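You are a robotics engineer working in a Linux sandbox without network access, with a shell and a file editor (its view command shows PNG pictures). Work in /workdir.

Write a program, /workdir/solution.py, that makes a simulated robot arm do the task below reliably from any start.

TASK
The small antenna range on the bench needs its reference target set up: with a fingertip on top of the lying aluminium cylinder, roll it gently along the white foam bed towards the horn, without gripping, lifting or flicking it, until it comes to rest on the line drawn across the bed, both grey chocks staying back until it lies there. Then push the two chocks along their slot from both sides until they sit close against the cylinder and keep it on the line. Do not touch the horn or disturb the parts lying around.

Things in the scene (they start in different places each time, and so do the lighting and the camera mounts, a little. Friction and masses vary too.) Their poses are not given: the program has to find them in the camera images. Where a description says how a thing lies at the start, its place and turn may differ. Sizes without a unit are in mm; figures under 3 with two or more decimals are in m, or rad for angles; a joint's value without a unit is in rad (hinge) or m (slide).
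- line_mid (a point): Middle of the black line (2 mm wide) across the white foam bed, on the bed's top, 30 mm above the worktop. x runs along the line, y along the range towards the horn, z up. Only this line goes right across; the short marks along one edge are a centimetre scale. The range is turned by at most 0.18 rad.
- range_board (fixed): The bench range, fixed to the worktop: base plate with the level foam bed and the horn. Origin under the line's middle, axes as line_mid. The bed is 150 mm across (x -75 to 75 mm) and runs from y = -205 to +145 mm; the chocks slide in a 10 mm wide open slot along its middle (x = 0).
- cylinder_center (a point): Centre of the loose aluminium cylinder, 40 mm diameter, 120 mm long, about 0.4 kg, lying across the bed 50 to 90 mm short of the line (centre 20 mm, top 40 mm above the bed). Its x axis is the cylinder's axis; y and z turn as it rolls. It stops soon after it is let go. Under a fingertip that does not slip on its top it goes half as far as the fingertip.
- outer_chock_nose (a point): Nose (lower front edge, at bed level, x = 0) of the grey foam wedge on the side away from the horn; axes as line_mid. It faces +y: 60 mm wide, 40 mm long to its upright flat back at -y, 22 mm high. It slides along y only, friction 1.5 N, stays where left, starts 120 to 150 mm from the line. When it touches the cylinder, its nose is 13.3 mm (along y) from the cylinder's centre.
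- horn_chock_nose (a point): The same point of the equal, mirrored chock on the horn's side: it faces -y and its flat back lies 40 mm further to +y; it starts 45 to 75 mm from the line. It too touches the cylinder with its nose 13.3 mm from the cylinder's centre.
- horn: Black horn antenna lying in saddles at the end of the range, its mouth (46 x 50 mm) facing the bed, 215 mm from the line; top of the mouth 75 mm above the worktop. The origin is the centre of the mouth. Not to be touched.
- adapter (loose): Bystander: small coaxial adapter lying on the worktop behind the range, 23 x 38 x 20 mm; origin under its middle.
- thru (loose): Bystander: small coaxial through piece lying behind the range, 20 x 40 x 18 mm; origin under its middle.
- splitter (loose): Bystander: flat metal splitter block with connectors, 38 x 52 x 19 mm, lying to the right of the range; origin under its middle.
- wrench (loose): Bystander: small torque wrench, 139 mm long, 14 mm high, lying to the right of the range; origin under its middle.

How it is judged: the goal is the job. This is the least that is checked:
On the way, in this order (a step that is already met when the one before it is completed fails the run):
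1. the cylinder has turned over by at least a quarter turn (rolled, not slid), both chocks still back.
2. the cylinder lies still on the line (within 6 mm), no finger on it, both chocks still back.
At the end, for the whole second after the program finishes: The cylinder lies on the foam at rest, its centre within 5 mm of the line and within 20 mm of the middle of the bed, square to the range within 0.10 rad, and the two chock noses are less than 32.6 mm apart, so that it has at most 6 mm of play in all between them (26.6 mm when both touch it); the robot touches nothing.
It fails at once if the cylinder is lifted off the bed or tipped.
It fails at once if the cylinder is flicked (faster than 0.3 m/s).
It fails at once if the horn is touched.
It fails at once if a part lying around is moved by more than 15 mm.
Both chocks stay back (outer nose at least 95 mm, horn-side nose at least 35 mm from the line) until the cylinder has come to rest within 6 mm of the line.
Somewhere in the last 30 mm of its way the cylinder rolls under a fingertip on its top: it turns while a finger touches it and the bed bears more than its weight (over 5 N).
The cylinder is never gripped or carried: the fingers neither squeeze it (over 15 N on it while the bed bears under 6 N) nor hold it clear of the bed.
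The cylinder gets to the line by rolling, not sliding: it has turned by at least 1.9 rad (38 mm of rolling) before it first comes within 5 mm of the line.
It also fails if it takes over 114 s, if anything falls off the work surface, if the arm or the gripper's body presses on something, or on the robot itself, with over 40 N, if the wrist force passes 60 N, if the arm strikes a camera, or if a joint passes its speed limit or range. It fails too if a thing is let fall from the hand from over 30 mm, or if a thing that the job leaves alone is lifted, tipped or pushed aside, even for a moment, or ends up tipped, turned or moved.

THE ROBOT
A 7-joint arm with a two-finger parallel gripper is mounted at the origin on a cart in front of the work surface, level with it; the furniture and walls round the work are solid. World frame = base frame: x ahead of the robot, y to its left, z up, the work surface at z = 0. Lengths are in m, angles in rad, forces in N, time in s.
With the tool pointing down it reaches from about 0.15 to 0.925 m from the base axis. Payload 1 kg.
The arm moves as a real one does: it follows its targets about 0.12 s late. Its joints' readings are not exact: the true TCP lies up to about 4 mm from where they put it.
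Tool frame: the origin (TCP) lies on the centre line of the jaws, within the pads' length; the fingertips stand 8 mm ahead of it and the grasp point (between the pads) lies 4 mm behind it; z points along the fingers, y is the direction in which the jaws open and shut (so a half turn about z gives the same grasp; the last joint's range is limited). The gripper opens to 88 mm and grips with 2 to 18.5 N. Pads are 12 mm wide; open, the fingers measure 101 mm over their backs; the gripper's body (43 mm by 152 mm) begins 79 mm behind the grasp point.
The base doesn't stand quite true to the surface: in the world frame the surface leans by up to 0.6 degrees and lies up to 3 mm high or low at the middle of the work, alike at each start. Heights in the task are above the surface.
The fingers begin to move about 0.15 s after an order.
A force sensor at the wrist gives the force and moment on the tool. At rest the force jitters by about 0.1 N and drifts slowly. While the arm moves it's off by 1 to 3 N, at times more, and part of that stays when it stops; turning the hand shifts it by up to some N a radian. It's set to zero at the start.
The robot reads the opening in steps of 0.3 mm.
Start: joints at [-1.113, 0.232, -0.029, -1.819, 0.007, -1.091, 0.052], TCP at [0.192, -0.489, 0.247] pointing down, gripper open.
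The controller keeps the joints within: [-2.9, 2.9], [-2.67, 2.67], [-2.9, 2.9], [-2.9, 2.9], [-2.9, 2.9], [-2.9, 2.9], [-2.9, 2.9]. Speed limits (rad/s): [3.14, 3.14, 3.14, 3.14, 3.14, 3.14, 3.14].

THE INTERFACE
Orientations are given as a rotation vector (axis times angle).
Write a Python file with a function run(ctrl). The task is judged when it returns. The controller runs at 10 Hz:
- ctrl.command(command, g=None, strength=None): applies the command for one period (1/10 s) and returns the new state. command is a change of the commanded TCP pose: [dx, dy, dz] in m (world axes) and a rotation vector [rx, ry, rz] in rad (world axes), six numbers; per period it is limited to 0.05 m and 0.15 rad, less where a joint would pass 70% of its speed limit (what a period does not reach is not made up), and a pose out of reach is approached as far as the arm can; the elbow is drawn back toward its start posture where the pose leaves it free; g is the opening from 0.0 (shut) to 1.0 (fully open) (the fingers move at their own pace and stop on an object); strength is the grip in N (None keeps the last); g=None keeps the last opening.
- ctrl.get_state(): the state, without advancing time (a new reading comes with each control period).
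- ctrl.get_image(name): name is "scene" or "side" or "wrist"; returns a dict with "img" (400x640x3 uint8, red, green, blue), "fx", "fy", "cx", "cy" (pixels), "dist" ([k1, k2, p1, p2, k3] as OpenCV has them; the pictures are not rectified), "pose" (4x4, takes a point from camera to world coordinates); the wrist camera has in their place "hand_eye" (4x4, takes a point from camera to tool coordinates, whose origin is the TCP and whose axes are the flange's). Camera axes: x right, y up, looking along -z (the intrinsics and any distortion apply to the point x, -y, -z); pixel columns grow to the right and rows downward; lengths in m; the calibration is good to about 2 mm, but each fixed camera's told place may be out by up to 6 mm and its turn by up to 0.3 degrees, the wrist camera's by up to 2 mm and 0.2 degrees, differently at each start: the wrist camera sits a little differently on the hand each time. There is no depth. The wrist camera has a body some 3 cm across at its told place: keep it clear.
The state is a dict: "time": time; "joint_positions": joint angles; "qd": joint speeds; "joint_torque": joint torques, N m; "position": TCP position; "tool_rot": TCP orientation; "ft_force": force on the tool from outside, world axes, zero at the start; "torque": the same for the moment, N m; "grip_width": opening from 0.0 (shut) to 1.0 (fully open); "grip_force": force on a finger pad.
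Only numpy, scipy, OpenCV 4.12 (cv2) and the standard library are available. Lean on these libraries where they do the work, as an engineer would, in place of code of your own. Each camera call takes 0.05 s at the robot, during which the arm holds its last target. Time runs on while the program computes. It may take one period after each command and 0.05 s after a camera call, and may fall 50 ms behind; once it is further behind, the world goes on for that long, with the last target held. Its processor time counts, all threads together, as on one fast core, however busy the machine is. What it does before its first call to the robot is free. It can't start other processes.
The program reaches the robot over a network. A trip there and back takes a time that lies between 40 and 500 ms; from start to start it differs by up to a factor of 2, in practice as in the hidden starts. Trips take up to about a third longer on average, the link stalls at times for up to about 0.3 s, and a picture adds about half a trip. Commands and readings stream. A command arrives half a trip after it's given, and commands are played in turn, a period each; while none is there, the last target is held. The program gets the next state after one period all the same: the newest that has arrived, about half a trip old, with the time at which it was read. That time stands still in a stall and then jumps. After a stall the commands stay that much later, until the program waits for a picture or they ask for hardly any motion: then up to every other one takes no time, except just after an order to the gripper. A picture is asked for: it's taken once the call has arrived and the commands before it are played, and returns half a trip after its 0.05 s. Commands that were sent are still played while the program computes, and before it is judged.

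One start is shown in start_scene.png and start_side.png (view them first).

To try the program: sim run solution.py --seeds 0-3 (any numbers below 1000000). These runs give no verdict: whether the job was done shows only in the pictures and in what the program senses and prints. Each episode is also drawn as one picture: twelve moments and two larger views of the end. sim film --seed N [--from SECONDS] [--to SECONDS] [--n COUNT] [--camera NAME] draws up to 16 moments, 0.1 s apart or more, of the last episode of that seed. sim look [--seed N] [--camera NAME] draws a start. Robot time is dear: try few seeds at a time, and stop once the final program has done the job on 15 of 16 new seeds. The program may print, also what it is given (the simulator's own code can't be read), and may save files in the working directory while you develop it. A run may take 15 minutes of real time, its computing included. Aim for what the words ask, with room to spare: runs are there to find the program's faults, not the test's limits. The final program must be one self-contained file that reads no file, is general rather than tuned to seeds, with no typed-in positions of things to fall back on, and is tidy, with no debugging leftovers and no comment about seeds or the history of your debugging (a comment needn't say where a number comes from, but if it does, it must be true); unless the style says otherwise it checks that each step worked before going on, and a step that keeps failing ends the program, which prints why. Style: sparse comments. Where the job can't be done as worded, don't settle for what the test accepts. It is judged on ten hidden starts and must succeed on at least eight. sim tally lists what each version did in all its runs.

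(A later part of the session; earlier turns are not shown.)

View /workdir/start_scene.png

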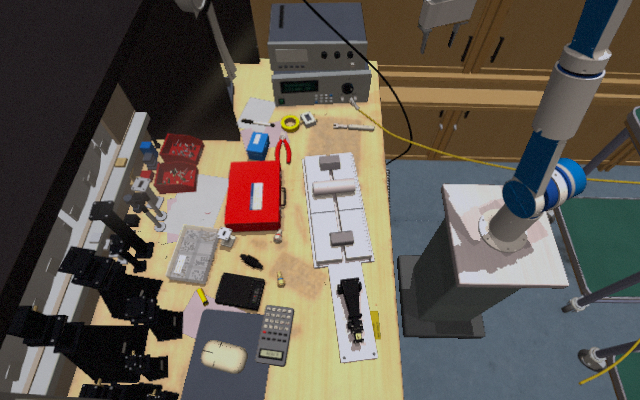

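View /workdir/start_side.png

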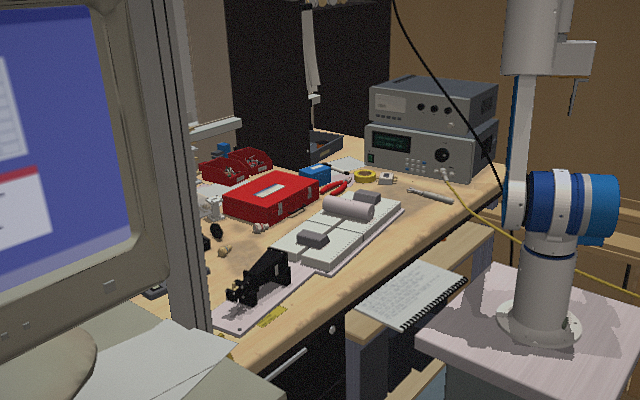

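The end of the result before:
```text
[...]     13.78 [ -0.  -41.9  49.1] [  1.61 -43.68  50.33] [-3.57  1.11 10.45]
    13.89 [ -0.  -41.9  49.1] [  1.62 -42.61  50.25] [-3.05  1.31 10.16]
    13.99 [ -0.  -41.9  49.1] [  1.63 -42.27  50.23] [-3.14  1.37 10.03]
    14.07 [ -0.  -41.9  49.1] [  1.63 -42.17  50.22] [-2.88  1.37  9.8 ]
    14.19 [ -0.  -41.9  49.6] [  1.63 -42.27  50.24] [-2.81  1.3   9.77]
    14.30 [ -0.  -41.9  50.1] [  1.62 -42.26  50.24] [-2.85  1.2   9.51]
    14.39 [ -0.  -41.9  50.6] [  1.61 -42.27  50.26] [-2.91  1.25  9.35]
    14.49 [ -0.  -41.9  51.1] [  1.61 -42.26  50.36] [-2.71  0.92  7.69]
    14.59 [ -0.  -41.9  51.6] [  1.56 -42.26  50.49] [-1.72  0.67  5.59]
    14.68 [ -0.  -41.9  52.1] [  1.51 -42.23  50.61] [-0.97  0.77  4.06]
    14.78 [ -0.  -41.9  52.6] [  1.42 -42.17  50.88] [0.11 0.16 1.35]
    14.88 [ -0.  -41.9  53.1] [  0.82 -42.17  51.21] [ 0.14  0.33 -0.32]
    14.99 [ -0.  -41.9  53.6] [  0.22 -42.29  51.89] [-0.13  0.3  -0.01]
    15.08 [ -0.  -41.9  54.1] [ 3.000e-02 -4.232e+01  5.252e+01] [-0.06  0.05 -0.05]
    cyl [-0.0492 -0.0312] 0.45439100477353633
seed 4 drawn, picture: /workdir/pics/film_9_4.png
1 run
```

```bash
cd /workdir; cat > solution.py <<'E'
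"""Roll the cylinder onto the line with the shut fingertips, then close the chocks on it.

Positions are in the range's frame: origin at the line's middle, y towards the horn, z up.
"""
from collections import namedtuple

import cv2
import numpy as np
from scipy.spatial.transform import Rotation

BED_HEIGHT = 0.030
RADIUS, HALF_LENGTH = 0.020, 0.060
CHOCK_LENGTH, CHOCK_HEIGHT, CHOCK_HALF_WIDTH = 0.040, 0.022, 0.030
CHOCK_SLOPE_RUN, CHOCK_BEVEL = 0.0117, 0.0015
NOSE_TOUCH = 0.0133
OUTER, HORN = -1, 1
CHOCK_NAMES = {OUTER: "outer chock", HORN: "horn-side chock"}

TIP_AHEAD, TIP_HALF_WIDTH, TIP_HALF_FLAT = 0.008, 0.006, 0.002
# Fingers down, jaws along the cylinder, camera on the side away from the horn.
HAND = Rotation.from_matrix([[0, -1, 0], [-1, 0, 0], [0, 0, -1]])

OUTER_VIEW = (0, -0.045, 0.12)
LINE_VIEW = (0, 0.045, 0.10)
HORN_VIEW = (0, 0.09, 0.10)
TRAVEL_Z = 0.068
PUSH_Z = 0.018

PRESS_FORCE, TOUCH_FORCE, ABORT_FORCE = 4.5, 1.5, 25.0
PRESS_STIFFNESS, CONTACT_STIFFNESS = 5000.0, 8000.0  # N per m commanded, N per m measured
MAX_STROKE = 0.018
LINE_TOLERANCE = 0.0015
FIRST_GAP, FINAL_GAP, GAP_TOLERANCE = 0.005, 0.0002, 0.001
MIN_SCORE = 0.22
TIME_LIMIT = 110.0

Cylinder = namedtuple("Cylinder", "x y yaw")


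class StepFailed(Exception):
    pass


def require(condition, reason):
    if not condition:
        raise StepFailed(reason)


def rigid(rotation, position):
    pose = np.eye(4)
    pose[:3, :3], pose[:3, 3] = rotation.as_matrix(), position
    return pose


def planar(position, yaw=0.0):
    return rigid(Rotation.from_euler("z", yaw), position)


def xyz(x, y, z):
    return np.stack(np.broadcast_arrays(x, y, z), -1)


def ease(steps):
    return (1 - np.cos(np.linspace(0, np.pi, steps + 1)[1:])) / 2


def project(shot, camera, points):
    """Pixels of the points; the lenses have radial distortion only."""
    q = (points - camera[:3, 3]) @ camera[:3, :3]
    x, y = -q[..., 0] / q[..., 2], q[..., 1] / q[..., 2]
    r2 = x * x + y * y
    k1, k2, _, _, k3 = shot["dist"]
    gain = 1 + r2 * (k1 + r2 * (k2 + r2 * k3))
    return np.stack([shot["fx"] * x * gain + shot["cx"], shot["fy"] * y * gain + shot["cy"]], -1)


def sample(image, pixels):
    grid = pixels.reshape(-1, pixels.shape[-2], 2).astype(np.float32)
    values = cv2.remap(image, grid, None, cv2.INTER_LINEAR)
    return values.reshape(pixels.shape[:-1] + image.shape[2:])


def maximise(score, centre, span, step):
    """Coarse, then fine grid search; score takes one column of candidates per parameter."""
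    span, step = np.array(span), np.array(step)
    for _ in range(2):
        axes = [np.arange(c - s, c + s + d / 2, d) for c, s, d in zip(centre, span, step)]
        grid = np.stack(np.meshgrid(*axes), -1).reshape(-1, len(axes))
        values = score(*grid.T[..., None])
        centre, span, step = grid[values.argmax()], step, step / 5
    return centre, values.max()


def find_range(shot):
    """Rough pose of the range: its white outline and black horn in a plan view of the bench."""
    cell = 0.003
    y, x = np.meshgrid(np.arange(-0.65, 0.75, cell), np.arange(0.1, 0.95, cell))
    plan = sample(shot["img"], project(shot, shot["pose"], xyz(x, y, BED_HEIGHT))).astype(np.float32)
    white = np.clip(plan.min(-1) - 2 * np.ptp(plan, axis=-1), 0, None)
    ty, tx = np.meshgrid(np.arange(-0.27, 0.45, cell), np.arange(-0.18, 0.18, cell))
    matches = []
    for yaw in np.linspace(-0.22, 0.22, 23):
        across = abs(tx * np.cos(yaw) + ty * np.sin(yaw))
        along = ty * np.cos(yaw) - tx * np.sin(yaw)
        bed, plate, horn, window = (
            (across < half) & (along > start) & (along < end)
            for half, start, end in ((0.078, -0.205, 0.155), (0.043, 0.15, 0.39), (0.02, 0.2, 0.33), (0.1, -0.23, 0.39)))
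        template = (bed | plate) - 2.0 * horn
        template = (template - template[window].mean()) * window
        response = cv2.matchTemplate(white, template.astype(np.float32), cv2.TM_CCORR)
        _, peak, _, (j, i) = cv2.minMaxLoc(response)
        matches.append((peak / abs(template).sum(), x[i, j] - tx[0, 0], y[i, j] - ty[0, 0], yaw))
    score, mid_x, mid_y, yaw = max(matches)
    require(score > 20, "the range is not to be seen in the scene picture")
    return planar((mid_x, mid_y, BED_HEIGHT), yaw)


class View:
    """A wrist picture, in which the known outlines of the parts are fitted to the edges."""

    def __init__(self, shot, tool, frame):
        self.shot, self.camera_in_world = shot, tool @ shot["hand_eye"]
        self.set_frame(frame)
        self.log = cv2.GaussianBlur(np.log(shot["img"].astype(np.float32) + 10), None, 0.6)
        fingers = np.array([(i * a, j * b, z) for a, b, z in ((0.008, 0.008, 0.009), (0.012, 0.013, -0.055))
                            for i in (-1, 1) for j in (-1, 1)])
        outline = cv2.convexHull(project(shot, shot["hand_eye"], fingers).astype(np.int32))
        free = cv2.fillConvexPoly(np.ones(self.log.shape[:2], np.uint8), outline, 0)[..., None]
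        self.du = cv2.Sobel(self.log, -1, 1, 0, scale=1 / 8) * free
        self.dv = cv2.Sobel(self.log, -1, 0, 1, scale=1 / 8) * free

    def set_frame(self, frame):
        self.camera = np.linalg.inv(frame) @ self.camera_in_world

    def pixels(self, points):
        return project(self.shot, self.camera, points)

    def edge(self, curve, run=6):
        """Contrast across a curve; averaging over runs of points favours clean edges over ragged shadows."""
        uv = self.pixels(curve)
        tangent = np.gradient(uv, axis=-2)
        tangent /= np.linalg.norm(tangent, axis=-1, keepdims=True)
        across = sample(self.dv, uv) * tangent[..., :1] - sample(self.du, uv) * tangent[..., 1:]
        runs = across.reshape(across.shape[:-2] + (-1, run, 3)).mean(-2)
        return np.sqrt(np.linalg.norm(runs, axis=-1)).mean(-1)

    def edges(self, curves, run=6):
        return np.prod([self.edge(curve, run) for curve in curves], axis=0) ** (1 / len(curves))

    def line(self, span):
        x = np.r_[np.linspace(-0.058, -0.014, 20), np.linspace(0.014, 0.058, 20)]

        def darkness(y, yaw):
            before, on, after = (sample(self.log, self.pixels(xyz(x, y + yaw * x + offset, 0.0))).mean(-1)
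                                 for offset in (-0.0028, 0, 0.0028))
            return np.clip(np.minimum(before, after) - on, 0, None).mean(-1)

        return maximise(darkness, (0, 0), (span, 0.05), (0.0006, 0.008))

    def cylinder_outline(self, x, y, yaw):
        eye = self.camera[:3, 3]
        dy, dz = eye[1] - y - yaw * (eye[0] - x), eye[2] - RADIUS
        facing, half = np.arctan2(dy, dz), np.arccos(RADIUS / np.hypot(dy, dz))

        def surface(along, turn):
            angle = facing + turn * half
            out = RADIUS * np.sin(angle)
            return xyz(x + along - yaw * out, y + yaw * along + out, RADIUS * (1 + np.cos(angle)))

        flanks = [surface(np.linspace(-0.9, 0.9, 48) * HALF_LENGTH, k) for k in (-1, 1)]
        ends = [surface(k * HALF_LENGTH, np.linspace(-1, 1, 18)) for k in (-1, 1)]
        return flanks, ends

    def cylinder(self, guess, span, yaw_span=0.04):
        (y, yaw), flanks = maximise(lambda y, yaw: self.edges(self.cylinder_outline(guess.x, y, yaw)[0]),
                                    (guess.y, guess.yaw), (span, yaw_span), (0.0005, 0.008))
        (x,), ends = maximise(lambda x: self.edges(self.cylinder_outline(x, y, yaw)[1], 3),
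                              (guess.x,), (min(span, 0.02),), (0.0005,))
        return Cylinder(x, y + yaw * (x - guess.x), yaw), (2 * flanks + ends) / 3

    def chock(self, side, guess, span, nose_visible=True):
        """y of the chock's nose."""
        x = np.linspace(-0.85, 0.85, 30) * CHOCK_HALF_WIDTH
        profile = [(CHOCK_LENGTH, CHOCK_HEIGHT - CHOCK_BEVEL), (CHOCK_SLOPE_RUN, CHOCK_HEIGHT)]
        profile += [(0.0, 0.0)] * nose_visible
        (y,), score = maximise(lambda y: self.edges([xyz(x, y + side * back, z) for back, z in profile]),
                               (guess,), (span,), (0.0003,))
        return y, score

    def chock_middle(self, side, nose):
        y = nose + side * np.linspace(CHOCK_SLOPE_RUN, CHOCK_LENGTH - 2 * CHOCK_BEVEL, 18)
        (x,), score = maximise(
            lambda x: self.edges([xyz(x + k * CHOCK_HALF_WIDTH, y, CHOCK_HEIGHT - CHOCK_BEVEL) for k in (-1, 1)]),
            (0,), (0.018,), (0.0003,))
        return x, score


def seen(name, fit):
    value, score = fit
    require(score > MIN_SCORE, f"the {name} is not to be seen where it should be")
    return value


class Arm:
    def __init__(self, ctrl, frame):
        self.ctrl, self.frame = ctrl, frame
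        self.state = ctrl.get_state()
        self.target = self.state["position"].copy()
        self.rotation = Rotation.from_rotvec(self.state["tool_rot"])

    def local(self, point):
        return (point - self.frame[:3, 3]) @ self.frame[:3, :3]

    @property
    def commanded(self):
        return self.local(self.target)

    @property
    def measured(self):
        return self.local(self.state["position"])

    def step(self, point, turn=(0, 0, 0), guarded=True):
        target = self.frame[:3, :3] @ point + self.frame[:3, 3]
        self.state = self.ctrl.command(np.r_[target - self.target, turn], g=0.0)
        self.target, self.rotation = target, Rotation.from_rotvec(turn) * self.rotation
        if guarded:
            require(np.linalg.norm(self.state["ft_force"]) < ABORT_FORCE, "the hand ran into something")
            require(self.state["time"] < TIME_LIMIT, "time is up")

    def hold(self, steps):
        for _ in range(steps):
            self.step(self.commanded)

    def move(self, point, speed=0.18, guarded=True):
        start, way = self.commanded, point - self.commanded
        turn = (Rotation.from_matrix(self.frame[:3, :3]) * HAND * self.rotation.inv()).as_rotvec()
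        length = np.linalg.norm(way)
        seconds = max(np.pi / 2 * length / speed, 3 * np.sqrt(length), 2.5 * np.linalg.norm(turn), 0.2)
        shares = ease(int(np.ceil(10 * seconds)))
        for share, increment in zip(shares, np.diff(shares, prepend=0)):
            self.step(start + share * way, increment * turn, guarded)

    def is_still(self):
        return np.linalg.norm(self.state["position"] - self.target) < 0.003 and abs(self.state["qd"]).max() < 0.012

    def settle(self):
        for _ in range(30):
            self.hold(1)
            if self.is_still():
                return
        raise StepFailed("the arm does not come to rest at its target")

    def look(self, point):
        self.move(point)
        self.hold(2)
        self.settle()
        shot = self.ctrl.get_image("wrist")
        self.hold(1)
        return View(shot, rigid(Rotation.from_rotvec(self.state["tool_rot"]), self.state["position"]), self.frame)

    def rise(self, guarded=True):
        x, y, z = self.commanded
        self.move((x, y, max(z, TRAVEL_Z)), guarded=guarded)


def tip_drop(offset):
    """How far the fingertip sits below the cylinder's crest when it is off centre."""
    return max(abs(offset) - TIP_HALF_FLAT, 0) ** 2 / (2.2 * RADIUS)


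class Job:
    def __init__(self, arm):
        self.arm = arm
        self.cylinder = None
        self.noses = {}
        self.crest = None  # commanded TCP height at which the fingertip meets the cylinder's top

    def survey(self):
        """Refine the range's frame with the wrist camera and find the cylinder and the chocks."""
        arm = self.arm
        arm.move(OUTER_VIEW, speed=0.3)
        outer_view = arm.look(OUTER_VIEW)
        y, yaw = seen("line", outer_view.line(0.025))
        rough = arm.frame @ planar((0, y, 0), yaw)
        outer_view.set_frame(rough)
        cylinder = seen("cylinder", outer_view.cylinder(Cylinder(0, -0.07, 0), 0.028, 0.1))
        nose = seen(CHOCK_NAMES[OUTER], outer_view.chock(OUTER, -0.135, 0.022))

        # The bed's height is the one at which the parts appear in their true sizes.
        fits = []
        for z in np.linspace(-0.012, 0.008, 21):
            outer_view.set_frame(rough @ planar((0, 0, z)))
            y, along = outer_view.chock(OUTER, nose, 0.003)
            x, across = outer_view.chock_middle(OUTER, y)
            fits.append((along + across + 2 * outer_view.cylinder(cylinder, 0.004, 0.008)[1], x, z))
        _, x, z = max(fits)
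        arm.frame = rough @ planar((x, 0, z))

        y, yaw = seen("line", arm.look(LINE_VIEW).line(0.008))
        arm.frame = arm.frame @ planar((0, y, 0), yaw)
        outer_view.set_frame(arm.frame)
        self.cylinder = seen("cylinder", outer_view.cylinder(cylinder._replace(x=0), 0.015))
        self.noses[OUTER] = seen(CHOCK_NAMES[OUTER], outer_view.chock(OUTER, nose, 0.008))

    def touch_down(self, x, y, drop):
        """Lower the fingertip until it meets the cylinder; returns the force reading without load."""
        arm = self.arm
        if self.crest is None:
            expected, margin = 2 * RADIUS + TIP_AHEAD, 0.009
        else:
            expected, margin = self.crest, 0.003
        z = expected - drop + margin
        arm.move((x, y, z))
        arm.settle()
        unloaded, sag = arm.state["ft_force"][2], arm.measured[2] - z
        while (force := arm.state["ft_force"][2] - unloaded) < TOUCH_FORCE:
            z -= 0.0003
            require(z > expected - drop - 0.008, "the fingertip does not meet the cylinder")
            arm.step((x, y, z))
        self.crest = arm.measured[2] - sag + force / CONTACT_STIFFNESS + drop
        return unloaded

    def stroke(self, distance):
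        """Roll the cylinder by a short distance; the fingertip goes twice as far, across the crest."""
        arm, cylinder = self.arm, self.cylinder
        heading = np.array([-cylinder.yaw, 1.0])
        start = np.array([cylinder.x, cylinder.y]) - heading * distance / 2
        unloaded = self.touch_down(*start, tip_drop(distance / 2))
        level = self.crest - PRESS_FORCE / PRESS_STIFFNESS
        for _ in range(4):
            arm.step((*start, level - tip_drop(distance / 2)))
        for share in np.r_[ease(8 + int(abs(distance) / 0.0012)), 1, 1]:
            level += 0.13 * (arm.state["ft_force"][2] - unloaded - PRESS_FORCE) / PRESS_STIFFNESS
            arm.step((*(start + 2 * share * distance * heading), level - tip_drop((share - 0.5) * distance)))
        for _ in range(4):
            arm.step(arm.commanded + (0, 0, 0.0006))
        arm.rise()

    def roll_to_line(self):
        arm, poor_strokes = self.arm, 0
        while abs(self.cylinder.y) > LINE_TOLERANCE:
            before = self.cylinder.y
            strokes_left = np.ceil(abs(before) / MAX_STROKE)
            distance = -before / strokes_left
            self.stroke(distance)
            view = arm.look(LINE_VIEW if strokes_left == 1 else arm.commanded)
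            guess = self.cylinder._replace(y=before + 0.75 * distance)
            self.cylinder = seen("cylinder", view.cylinder(guess, 0.005 + 0.75 * abs(distance)))
            print(f"cylinder rolled from {1000 * before:.1f} to {1000 * self.cylinder.y:.1f} mm")
            poor_strokes += abs(self.cylinder.y) > abs(before) - abs(distance) / 3
            require(poor_strokes < 3, "the cylinder does not follow the fingertip")
            if abs(self.cylinder.y) <= LINE_TOLERANCE and strokes_left > 1:
                self.cylinder = seen("cylinder", arm.look(LINE_VIEW).cylinder(self.cylinder, 0.005))

    def gap(self, side):
        """How far the chock can go before its nearer corner meets the cylinder."""
        cylinder = self.cylinder
        axis = cylinder.y - cylinder.yaw * cylinder.x
        return side * (self.noses[side] - axis) - NOSE_TOUCH - CHOCK_HALF_WIDTH * abs(cylinder.yaw)

    def push(self, side, contact, distance):
        """Push a chock inwards from TCP position y = contact; returns where the push ended."""
        arm = self.arm
        behind, end = contact + side * 0.008, contact - side * distance
        arm.move((0, behind, TRAVEL_Z))
        arm.move((0, behind, PUSH_Z))
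        arm.move((0, end, PUSH_Z), speed=0.06 if distance > 0.015 else 0.02)
        arm.hold(2)
        arm.move((0, end + side * 0.005, PUSH_Z))
        arm.rise()
        self.noses[side] -= side * distance
        return end

    def inspect(self):
        view = self.arm.look(LINE_VIEW)
        self.cylinder = seen("cylinder", view.cylinder(self.cylinder, 0.004))
        for side, name in CHOCK_NAMES.items():
            self.noses[side] = seen(name, view.chock(side, self.noses[side], 0.006, nose_visible=False))
        print(f"cylinder at {1000 * self.cylinder.y:.1f} mm, turned {self.cylinder.yaw:.3f} rad; "
              f"gaps {1000 * self.gap(OUTER):.1f} and {1000 * self.gap(HORN):.1f} mm")

    def close_chocks(self):
        self.noses[HORN] = seen(CHOCK_NAMES[HORN], self.arm.look(HORN_VIEW).chock(HORN, 0.06, 0.022))
        # The first pushes stop short; the gaps they leave calibrate the finger against the camera.
        contacts = {}
        for side in (HORN, OUTER):
            back = self.noses[side] + side * (CHOCK_LENGTH + TIP_HALF_WIDTH)
            contacts[side] = self.push(side, back, self.gap(side) - FIRST_GAP)
        self.inspect()
        for _ in range(3):
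            loose = [side for side in (OUTER, HORN) if self.gap(side) > GAP_TOLERANCE]
            if not loose:
                break
            for side in loose:
                contacts[side] = self.push(side, contacts[side], self.gap(side) - FINAL_GAP)
            self.inspect()

    def verify(self):
        play = self.noses[HORN] - self.noses[OUTER] - 2 * NOSE_TOUCH
        require(play < 0.005, "the chocks do not close on the cylinder")
        require(abs(self.cylinder.y) < 0.004, "the cylinder has left the line")
        require(abs(self.cylinder.x) < 0.018 and abs(self.cylinder.yaw) < 0.09, "the cylinder lies askew or off centre")
        print(f"done: cylinder {1000 * self.cylinder.y:.1f} mm from the line, {1000 * play:.1f} mm of play")


def run(ctrl):
    arm = None
    try:
        arm = Arm(ctrl, find_range(ctrl.get_image("scene")))
        job = Job(arm)
        job.survey()
        job.roll_to_line()
        job.close_chocks()
        job.verify()
    except StepFailed as failure:
        print(f"stopped: {failure}")
        if arm is not None:
            arm.rise(guarded=False)
E
cat > tail.py <<'E'


import pickle as _pk, time as _tm
_run=run; _LOG=[]; _V=[]; _EV=[]
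_step=Arm.step
def _s(self,*a,**k):
    try: _step(self,*a,**k)
    finally: _LOG.append((self.state['time'],*self.commanded,*self.measured,*(self.state['ft_force']@self.frame[:3,:3])))
Arm.step=_s
_look=Arm.look
def _l(self,p):
    v=_look(self,p); _V.append((v.shot,v.camera_in_world,self.frame.copy(),self.state['time'])); return v
Arm.look=_l
_seen=seen
def seen(n,f):
    _EV.append((len(_V)-1,n,f)); return _seen(n,f)
_st=Job.stroke
def _k(self,d):
    i=len(_LOG); _st(self,d); L=np.array(_LOG[i:]); F=L[:,9]
    j=np.flatnonzero(F>2); print('  t=%.1f crest %.1f F'%(L[-1,0],self.crest*1e3),' '.join('%.0f'%f for f in F[j[0]:j[-1]+1]) if len(j) else None)
Job.stroke=_k
_p=Job.push
def _pp(self,s,c,d):
    i=len(_LOG); r=_p(self,s,c,d); L=np.array(_LOG[i:]); print('  t=%.1f push %d d=%.1f Fmax'%(L[-1,0],s,d*1e3),abs(L[:,7:]).max(0).round(1)); return r
Job.push=_pp
def run(ctrl):
    try: _run(ctrl)
    finally:
        print('frame',_V[-1][2][:3,3].round(4),'scores',' '.join('%s%.2f'%(n[:2],f[1]) for _,n,f in _EV))
        _pk.dump((_LOG,_V,[(i,n,(np.array(f[0]),f[1])) for i,n,f in _EV]),open('data/r%d.pkl'%(_tm.time()*1000),'wb'))
E
cat solution.py tail.py > dev.py; sim run dev.py --seeds 0-1
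```

```text
seed 0: stopped at 6.27 s: the program stopped with an error, or used up its computing time (6.27 s)
  peaks (forces smoothed over 0.04 s; joint_speed as a share of its limit): {'wrist_N': 0.26, 'joint_speed': 0.3}
  printed:
    Traceback (most recent call last):
      File "/workdir/dev.py", line 447, in run
        print('frame',_V[-1][2][:3,3].round(4),'scores',' '.join('%s%.2f'%(n[:2],f[1]) for _,n,f in _EV))
                      ~~^^^^
    IndexError: list index out of range
    stopped: the arm does not come to rest at its target
seed 1: stopped at 6.71 s: the program stopped with an error, or used up its computing time (6.71 s)
  peaks (forces smoothed over 0.04 s; joint_speed as a share of its limit): {'wrist_N': 0.26, 'joint_speed': 0.26}
  printed:
    Traceback (most recent call last):
      File "/workdir/dev.py", line 447, in run
        print('frame',_V[-1][2][:3,3].round(4),'scores',' '.join('%s%.2f'%(n[:2],f[1]) for _,n,f in _EV))
                      ~~^^^^
    IndexError: list index out of range
    stopped: the arm does not come to rest at its target
seed 0 drawn, picture: /workdir/pics/film_11_0.png
seed 1 drawn, picture: /workdir/pics/film_11_1.png
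2 run
```

```bash
cd /workdir; python3 -c "
import pickle,glob,numpy as np
np.set_printoptions(linewidth=200,suppress=True,precision=4)
out,O,yaw,log=pickle.load(open(sorted(glob.glob('data/q*'))[0],'rb'))
for p,s in log[44:80]: print(round(s['time'],2),(s['position']-p)*1e3,s['qd'])
"
```

```text
4.69 [-10.2707 -13.7127   0.9754] [ 0.146   0.0473 -0.0298  0.0511 -0.0039 -0.0036  0.1908]
4.79 [ -8.2982 -11.2823   0.8245] [ 0.1324  0.0417 -0.0357  0.0448 -0.0023 -0.0037  0.1625]
4.89 [-6.2188 -8.6635  0.7073] [ 0.1192  0.0361 -0.0375  0.0397  0.0015 -0.0033  0.1324]
5.0 [-3.8999 -5.7307  0.5842] [ 0.1022  0.0303 -0.0419  0.0323  0.0006 -0.0032  0.0988]
5.09 [-2.2001 -3.6186  0.5106] [ 0.0911  0.0248 -0.046   0.028  -0.001  -0.0018  0.0716]
5.18 [-0.9827 -2.0278  0.4434] [ 0.0781  0.0187 -0.0491  0.0207  0.0084 -0.0013  0.0446]
5.28 [-0.2213 -1.0043  0.4008] [ 0.0628  0.0122 -0.0559  0.0143  0.01   -0.001   0.0151]
5.41 [ 0.0608 -0.627   0.3847] [ 0.0507  0.0067 -0.0576  0.0084  0.0107 -0.0003  0.    ]
5.85 [ 0.1229 -0.5142  0.3771] [ 0.0037  0.0012 -0.0032  0.0008  0.0021  0.0004 -0.0031]
5.94 [ 0.1334 -0.4738  2.3427] [ 0.0018  0.0004 -0.0019 -0.0012  0.0006  0.0003 -0.0019]
6.07 [ 0.1145 -0.4704  7.9957] [ 0.0346  0.0067 -0.0388  0.0036  0.0054  0.0004 -0.0067]
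6.16 [ 0.2844 -0.5861 16.2072] [ 0.0415  0.0252 -0.0476  0.0007  0.0062  0.0544 -0.0058]
6.26 [ 1.4915 -0.8019 24.6837] [ 0.041   0.0541 -0.0432 -0.047   0.0053  0.1008 -0.0054]
6.34 [ 1.3006 -0.7135 32.1804] [ 0.0409  0.0796 -0.0428 -0.0881  0.0018  0.1601 -0.0007]
6.45 [ 0.8284 -0.5953 34.7501] [ 0.0413  0.1214 -0.0461 -0.1213  0.0003  0.2285 -0.0009]
6.55 [ 0.4635 -0.4829 34.4794] [ 0.0418  0.147  -0.0456 -0.1316 -0.0008  0.269   0.0008]
6.66 [ 0.2291 -0.3851 29.955 ] [ 0.0395  0.1584 -0.0433 -0.1286 -0.0002  0.2795  0.0009]
6.76 [ 0.0867 -0.3722 23.6507] [ 0.0379  0.1523 -0.0404 -0.1134 -0.0036  0.2649  0.0016]
6.86 [-0.0164 -0.3948 15.1036] [ 0.0348  0.1306 -0.0379 -0.0906 -0.002   0.2201  0.0003]
6.95 [-0.0777 -0.4398  7.6578] [ 0.0308  0.0967 -0.0369 -0.0616 -0.0006  0.1614 -0.0001]
7.06 [-0.0894 -0.5565  2.38  ] [ 0.0283  0.0455 -0.034  -0.0239  0.0108  0.0765 -0.0088]
7.17 [ 0.1009 -0.5576  0.7235] [ 0.0279  0.01   -0.0329 -0.0005  0.0116  0.0203 -0.0112]
7.24 [ 0.13   -0.5426  0.5654] [ 0.0278  0.0039 -0.0319 -0.0009  0.0123  0.0052 -0.0096]
7.65 [-0.53   -0.3538  0.0161] [ 0.0016  0.0017 -0.0014 -0.0009 -0.0001 -0.0002  0.0007]
7.75 [-0.7613 -2.9991  0.0467] [ 0.0049  0.002  -0.0058  0.0066  0.0034  0.0002 -0.0027]
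7.84 [ -1.3839 -10.5846   0.2132] [ 0.0201  0.0016 -0.0201  0.0057  0.0055  0.0004 -0.0012]
7.94 [ -2.4948 -20.801    0.2732] [ 0.0566 -0.0003 -0.014   0.0007  0.0038  0.0001  0.05  ]
8.05 [ -2.9363 -29.5614   0.2876] [ 0.1309  0.     -0.0005 -0.0004 -0.0004  0.004   0.1427]
8.16 [ -3.0751 -34.0102   0.1045] [ 0.1997 -0.0183  0.0051 -0.0317 -0.0037  0.0046  0.2268]
8.24 [ -3.6301 -35.4752   0.0268] [ 0.2342 -0.0279  0.045  -0.0352 -0.0117  0.0066  0.267 ]
8.36 [ -2.7483 -26.9329   0.1812] [ 0.2389 -0.0202  0.0503 -0.0237 -0.0118  0.0026  0.2713]
8.44 [ -1.8308 -18.8944   0.2984] [ 0.216  -0.0125  0.0359 -0.012  -0.0111  0.0008  0.2412]
8.53 [-0.7454 -9.4351  0.3804] [ 0.1676 -0.0049  0.0168 -0.0067 -0.0022  0.0013  0.1783]
8.63 [-0.0338 -2.9917  0.4034] [ 0.0949 -0.0012  0.0005 -0.0013  0.0014  0.0008  0.0852]
8.75 [0.3085 0.3586 0.4016] [ 0.0377 -0.     -0.0138  0.0004  0.0093 -0.0004  0.0122]
8.85 [0.0652 0.4226 0.4344] [ 0.0234  0.0006 -0.0417 -0.0015  0.0115  0.0009 -0.0004]
```

```bash
cd /workdir; python3 - <<'E'
s=open('solution.py').read()
a=s.index('    def is_still'); b=s.index('        raise StepFailed("the arm does not come')
s=s[:a]+'''    def settle(self):
        for _ in range(30):
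            before = self.state
            self.hold(1)
            position, elapsed = self.state["position"], self.state["time"] - before["time"]
            slow = np.linalg.norm(position - before["position"]) < 0.003 * elapsed
            if slow and np.linalg.norm(position - self.target) < 0.003:
                return
'''+s[b:]
open('solution.py','w').write(s)
E
cat solution.py tail.py > dev.py; sim run dev.py --seeds 0-1
```

```text
seed 0: ran (5.18 s)
  peaks (forces smoothed over 0.04 s; joint_speed as a share of its limit): {'wrist_N': 0.26, 'joint_speed': 0.3}
  printed:
    stopped: the outer chock is not to be seen where it should be
    frame [ 0.442 -0.074  0.03 ] scores li0.72 cy0.35 ou0.13
seed 1: ran (5.67 s)
  peaks (forces smoothed over 0.04 s; joint_speed as a share of its limit): {'wrist_N': 0.26, 'joint_speed': 0.26}
  printed:
    stopped: the outer chock is not to be seen where it should be
    frame [ 0.481 -0.017  0.03 ] scores li0.60 cy0.48 ou0.11
seed 0 drawn, picture: /workdir/pics/film_13_0.png
seed 1 drawn, picture: /workdir/pics/film_13_1.png
2 run
```

```bash
cd /workdir; cat > show.py <<'E'
import sys,pickle,glob,numpy as np,cv2
from solution import *
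def load(f):
    LOG,V,EV=pickle.load(open(f,'rb')); W=[]
    for shot,cam,frame,t in V: W.append(View(shot,cam@np.linalg.inv(shot['hand_eye']),frame))
    return np.array(LOG),W,EV,V
def draw(v,evs):
    S=2; im=cv2.resize(np.clip(v.shot['img']*1.3,0,255).astype(np.uint8),None,fx=S,fy=S,interpolation=cv2.INTER_CUBIC)
    cs=[]
    for n,(val,sc) in evs:
        if n=='cylinder': a,b=v.cylinder_outline(*val); cs+=[c[::3] for c in a+b]
        elif n=='line': x=np.linspace(-.075,.075,12); cs.append(xyz(x,val[0]+val[1]*x,0.))
        else:
            s=-1 if 'outer' in n else 1
            cs+=[xyz(np.linspace(-.03,.03,7),val+s*b,z) for b,z in ((.04,.0205),(.0117,.022))]
    cs.append(xyz(np.array([-.08,-.075,-.07,.07,.075,.08]),0,0.))
    for c in cs:
        for u in v.pixels(c): cv2.circle(im,tuple(np.round((u+.5)*S-.5).astype(int)),1,(255,0,0),-1)
    return im[:640,340:980]
if __name__=='__main__':
    ims=[]
    for f in sorted(glob.glob('data/r*'))[int(sys.argv[1]):][:int(sys.argv[2])]:
        L,W,EV,V=load(f)
        for i in (eval(sys.argv[3]) if len(sys.argv)>3 else range(len(W))):
            i%=len(W); ims.append(draw(W[i],[(n,f) for j,n,f in EV if j==i and not(i==1 and n!='line')]))
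    while len(ims)%3: ims.append(ims[0]*0)
    cv2.imwrite('pics/s.png',np.vstack([np.hstack(ims[i:i+3]) for i in range(0,len(ims),3)])[...,::-1])
E
python3 show.py -2 2; python3 -c "
from show import *
for f in sorted(glob.glob('data/r*'))[-2:]:
    L,W,EV,V=load(f); print(EV)"
```

View /workdir/pics/s.png

```text
[(0, 'line', (array([ 0.00056, -0.0068 ]), np.float32(0.7169064))), (0, 'cylinder', (array([ 0.0036    , -0.06165472, -0.0152    ]), np.float64(0.34902391322356746))), (0, 'outer chock', (array(-0.12352), np.float64(0.1259910809011423)))]
[(0, 'line', (array([-0.00412, -0.002  ]), np.float32(0.5993022))), (0, 'cylinder', (array([-0.0034    , -0.07367008, -0.0088    ]), np.float64(0.4841386974946107))), (0, 'outer chock', (array(-0.12124), np.float64(0.10645040444527186)))]
```

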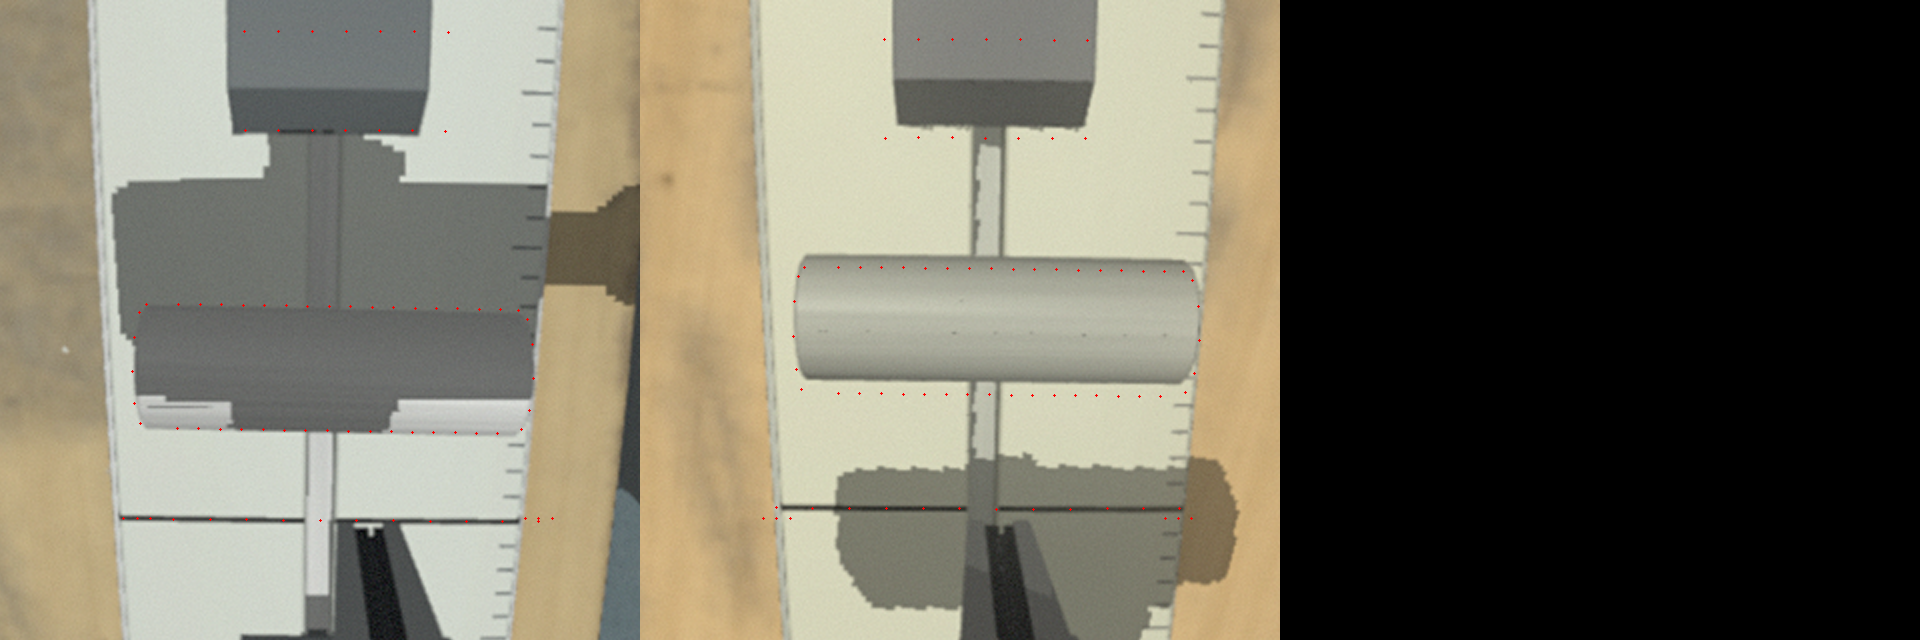

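```bash
cd /workdir; rm data/r*; sed -i 's/^OUTER_VIEW = .*/OUTER_VIEW = (0, -0.08, 0.14)/' solution.py; cat solution.py tail.py > dev.py; sim run dev.py --seeds 0-1
```

```text
seed 0: ran (63.24 s, 0.09 s of it while the program computed)
  peaks (forces smoothed over 0.04 s; joint_speed as a share of its limit): {'wrist_N': 15.12, 'joint_speed': 0.29}
  printed:
      t=15.3 crest 46.0 F 2 3 4 5 5 5 5 5 6 6 7 7 8 9 10 11 12 13 14 15 14 14 14 14 14 13 13 12 11 10 10 7 5
    cylinder rolled from -69.7 to -43.0 mm
      t=21.0 crest 48.5 F 2 4 6 6 6 7 7 7 7 7 7 9 9 8 8 7 6 5 5 5 6 6 6 6 6 6 6 6 5 2
    cylinder rolled from -43.0 to -28.5 mm
      t=28.0 crest 48.7 F 3 5 7 8 10 10 9 9 9 9 7 6 6 6 5 3
    cylinder rolled from -28.5 to -18.0 mm
      t=35.2 crest 48.9 F 3 4 6 7 7 6 6 6 6 7 7 7 7 6 6 5 5 3 2
    cylinder rolled from -18.0 to 0.6 mm
      t=42.3 push 1 d=29.1 Fmax [1.7 1.8 1.3]
      t=49.8 push -1 d=118.2 Fmax [1.2 2.1 1.9]
    cylinder at 0.7 mm, turned -0.007 rad; gaps 3.5 and 6.3 mm
      t=55.9 push -1 d=3.3 Fmax [1.1 1.8 1.5]
      t=60.3 push 1 d=6.1 Fmax [1.4 1.8 0.8]
    cylinder at 0.5 mm, turned -0.006 rad; gaps 0.1 and -0.2 mm
    done: cylinder 0.5 mm from the line, 0.3 mm of play
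    frame [ 0.4482 -0.0737  0.03  ] scores li0.51 cy0.30 ou0.37 li0.91 cy0.25 ou0.38 cy0.31 cy0.31 cy0.31 cy0.25 ho0.38 cy0.34 ou0.34 ho0.31 cy0.34 ou0.34 ho0.35
seed 1: ran (71.14 s, 0.07 s of it while the program computed)
  peaks (forces smoothed over 0.04 s; joint_speed as a share of its limit): {'wrist_N': 8.55, 'joint_speed': 0.25}
  printed:
      t=15.0 crest 48.5 F 2 4 5 6 6 6 6 6 6 6 8 9 9 8 7 6 6 6 5 5 5 3 2
    cylinder rolled from -73.0 to -58.8 mm
      t=21.9 crest 48.4 F 3 4 6 7 7 7 7 7 7 7 7 8 8 7 7 6 6 6 6 6 5 6 6 6 6 6 6 6 6 6 4
    cylinder rolled from -58.8 to -44.2 mm
      t=28.6 crest 48.5 F 4 5 6 6 6 6 6 6 6 7 8 8 7 6 7 6 6 6 6 5 5 6 6 6 6 6 6 6 5 4
    cylinder rolled from -44.2 to -29.6 mm
      t=35.4 crest 48.5 F 3 5 6 6 6 6 6 6 6 7 8 8 8 7 7 6 6 6 6 6 5 6 6 6 6 6 6 6 6 4
    cylinder rolled from -29.6 to -15.0 mm
      t=42.1 crest 48.6 F 2 3 4 4 4 6 6 6 6 6 7 8 8 8 8 7 7 6 6 6 6 6 6 6 7 6 7 7 7 5 3
    cylinder rolled from -15.0 to 0.4 mm
      t=49.8 push 1 d=55.2 Fmax [2.1 2.  1.1]
      t=57.3 push -1 d=115.7 Fmax [1.8 2.4 1.6]
    cylinder at 0.7 mm, turned -0.006 rad; gaps 4.0 and 5.6 mm
      t=63.8 push -1 d=3.8 Fmax [0.9 1.8 1.6]
      t=68.1 push 1 d=5.4 Fmax [1.2 1.5 1.8]
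    cylinder at 0.6 mm, turned -0.007 rad; gaps 0.2 and 0.3 mm
    done: cylinder 0.6 mm from the line, 0.9 mm of play
    frame [ 0.48   -0.0215  0.03  ] scores li0.47 cy0.38 ou0.52 li0.73 cy0.37 ou0.52 cy0.41 cy0.40 cy0.41 cy0.40 cy0.47 ho0.37 cy0.40 ou0.48 ho0.34 cy0.40 ou0.48 ho0.39
seed 0 drawn, picture: /workdir/pics/film_15_0.png
seed 1 drawn, picture: /workdir/pics/film_15_1.png
2 run
```

```bash
cd /workdir; python3 show.py -2 1
```

View /workdir/pics/s.png

View /workdir/pics/film_15_1.png

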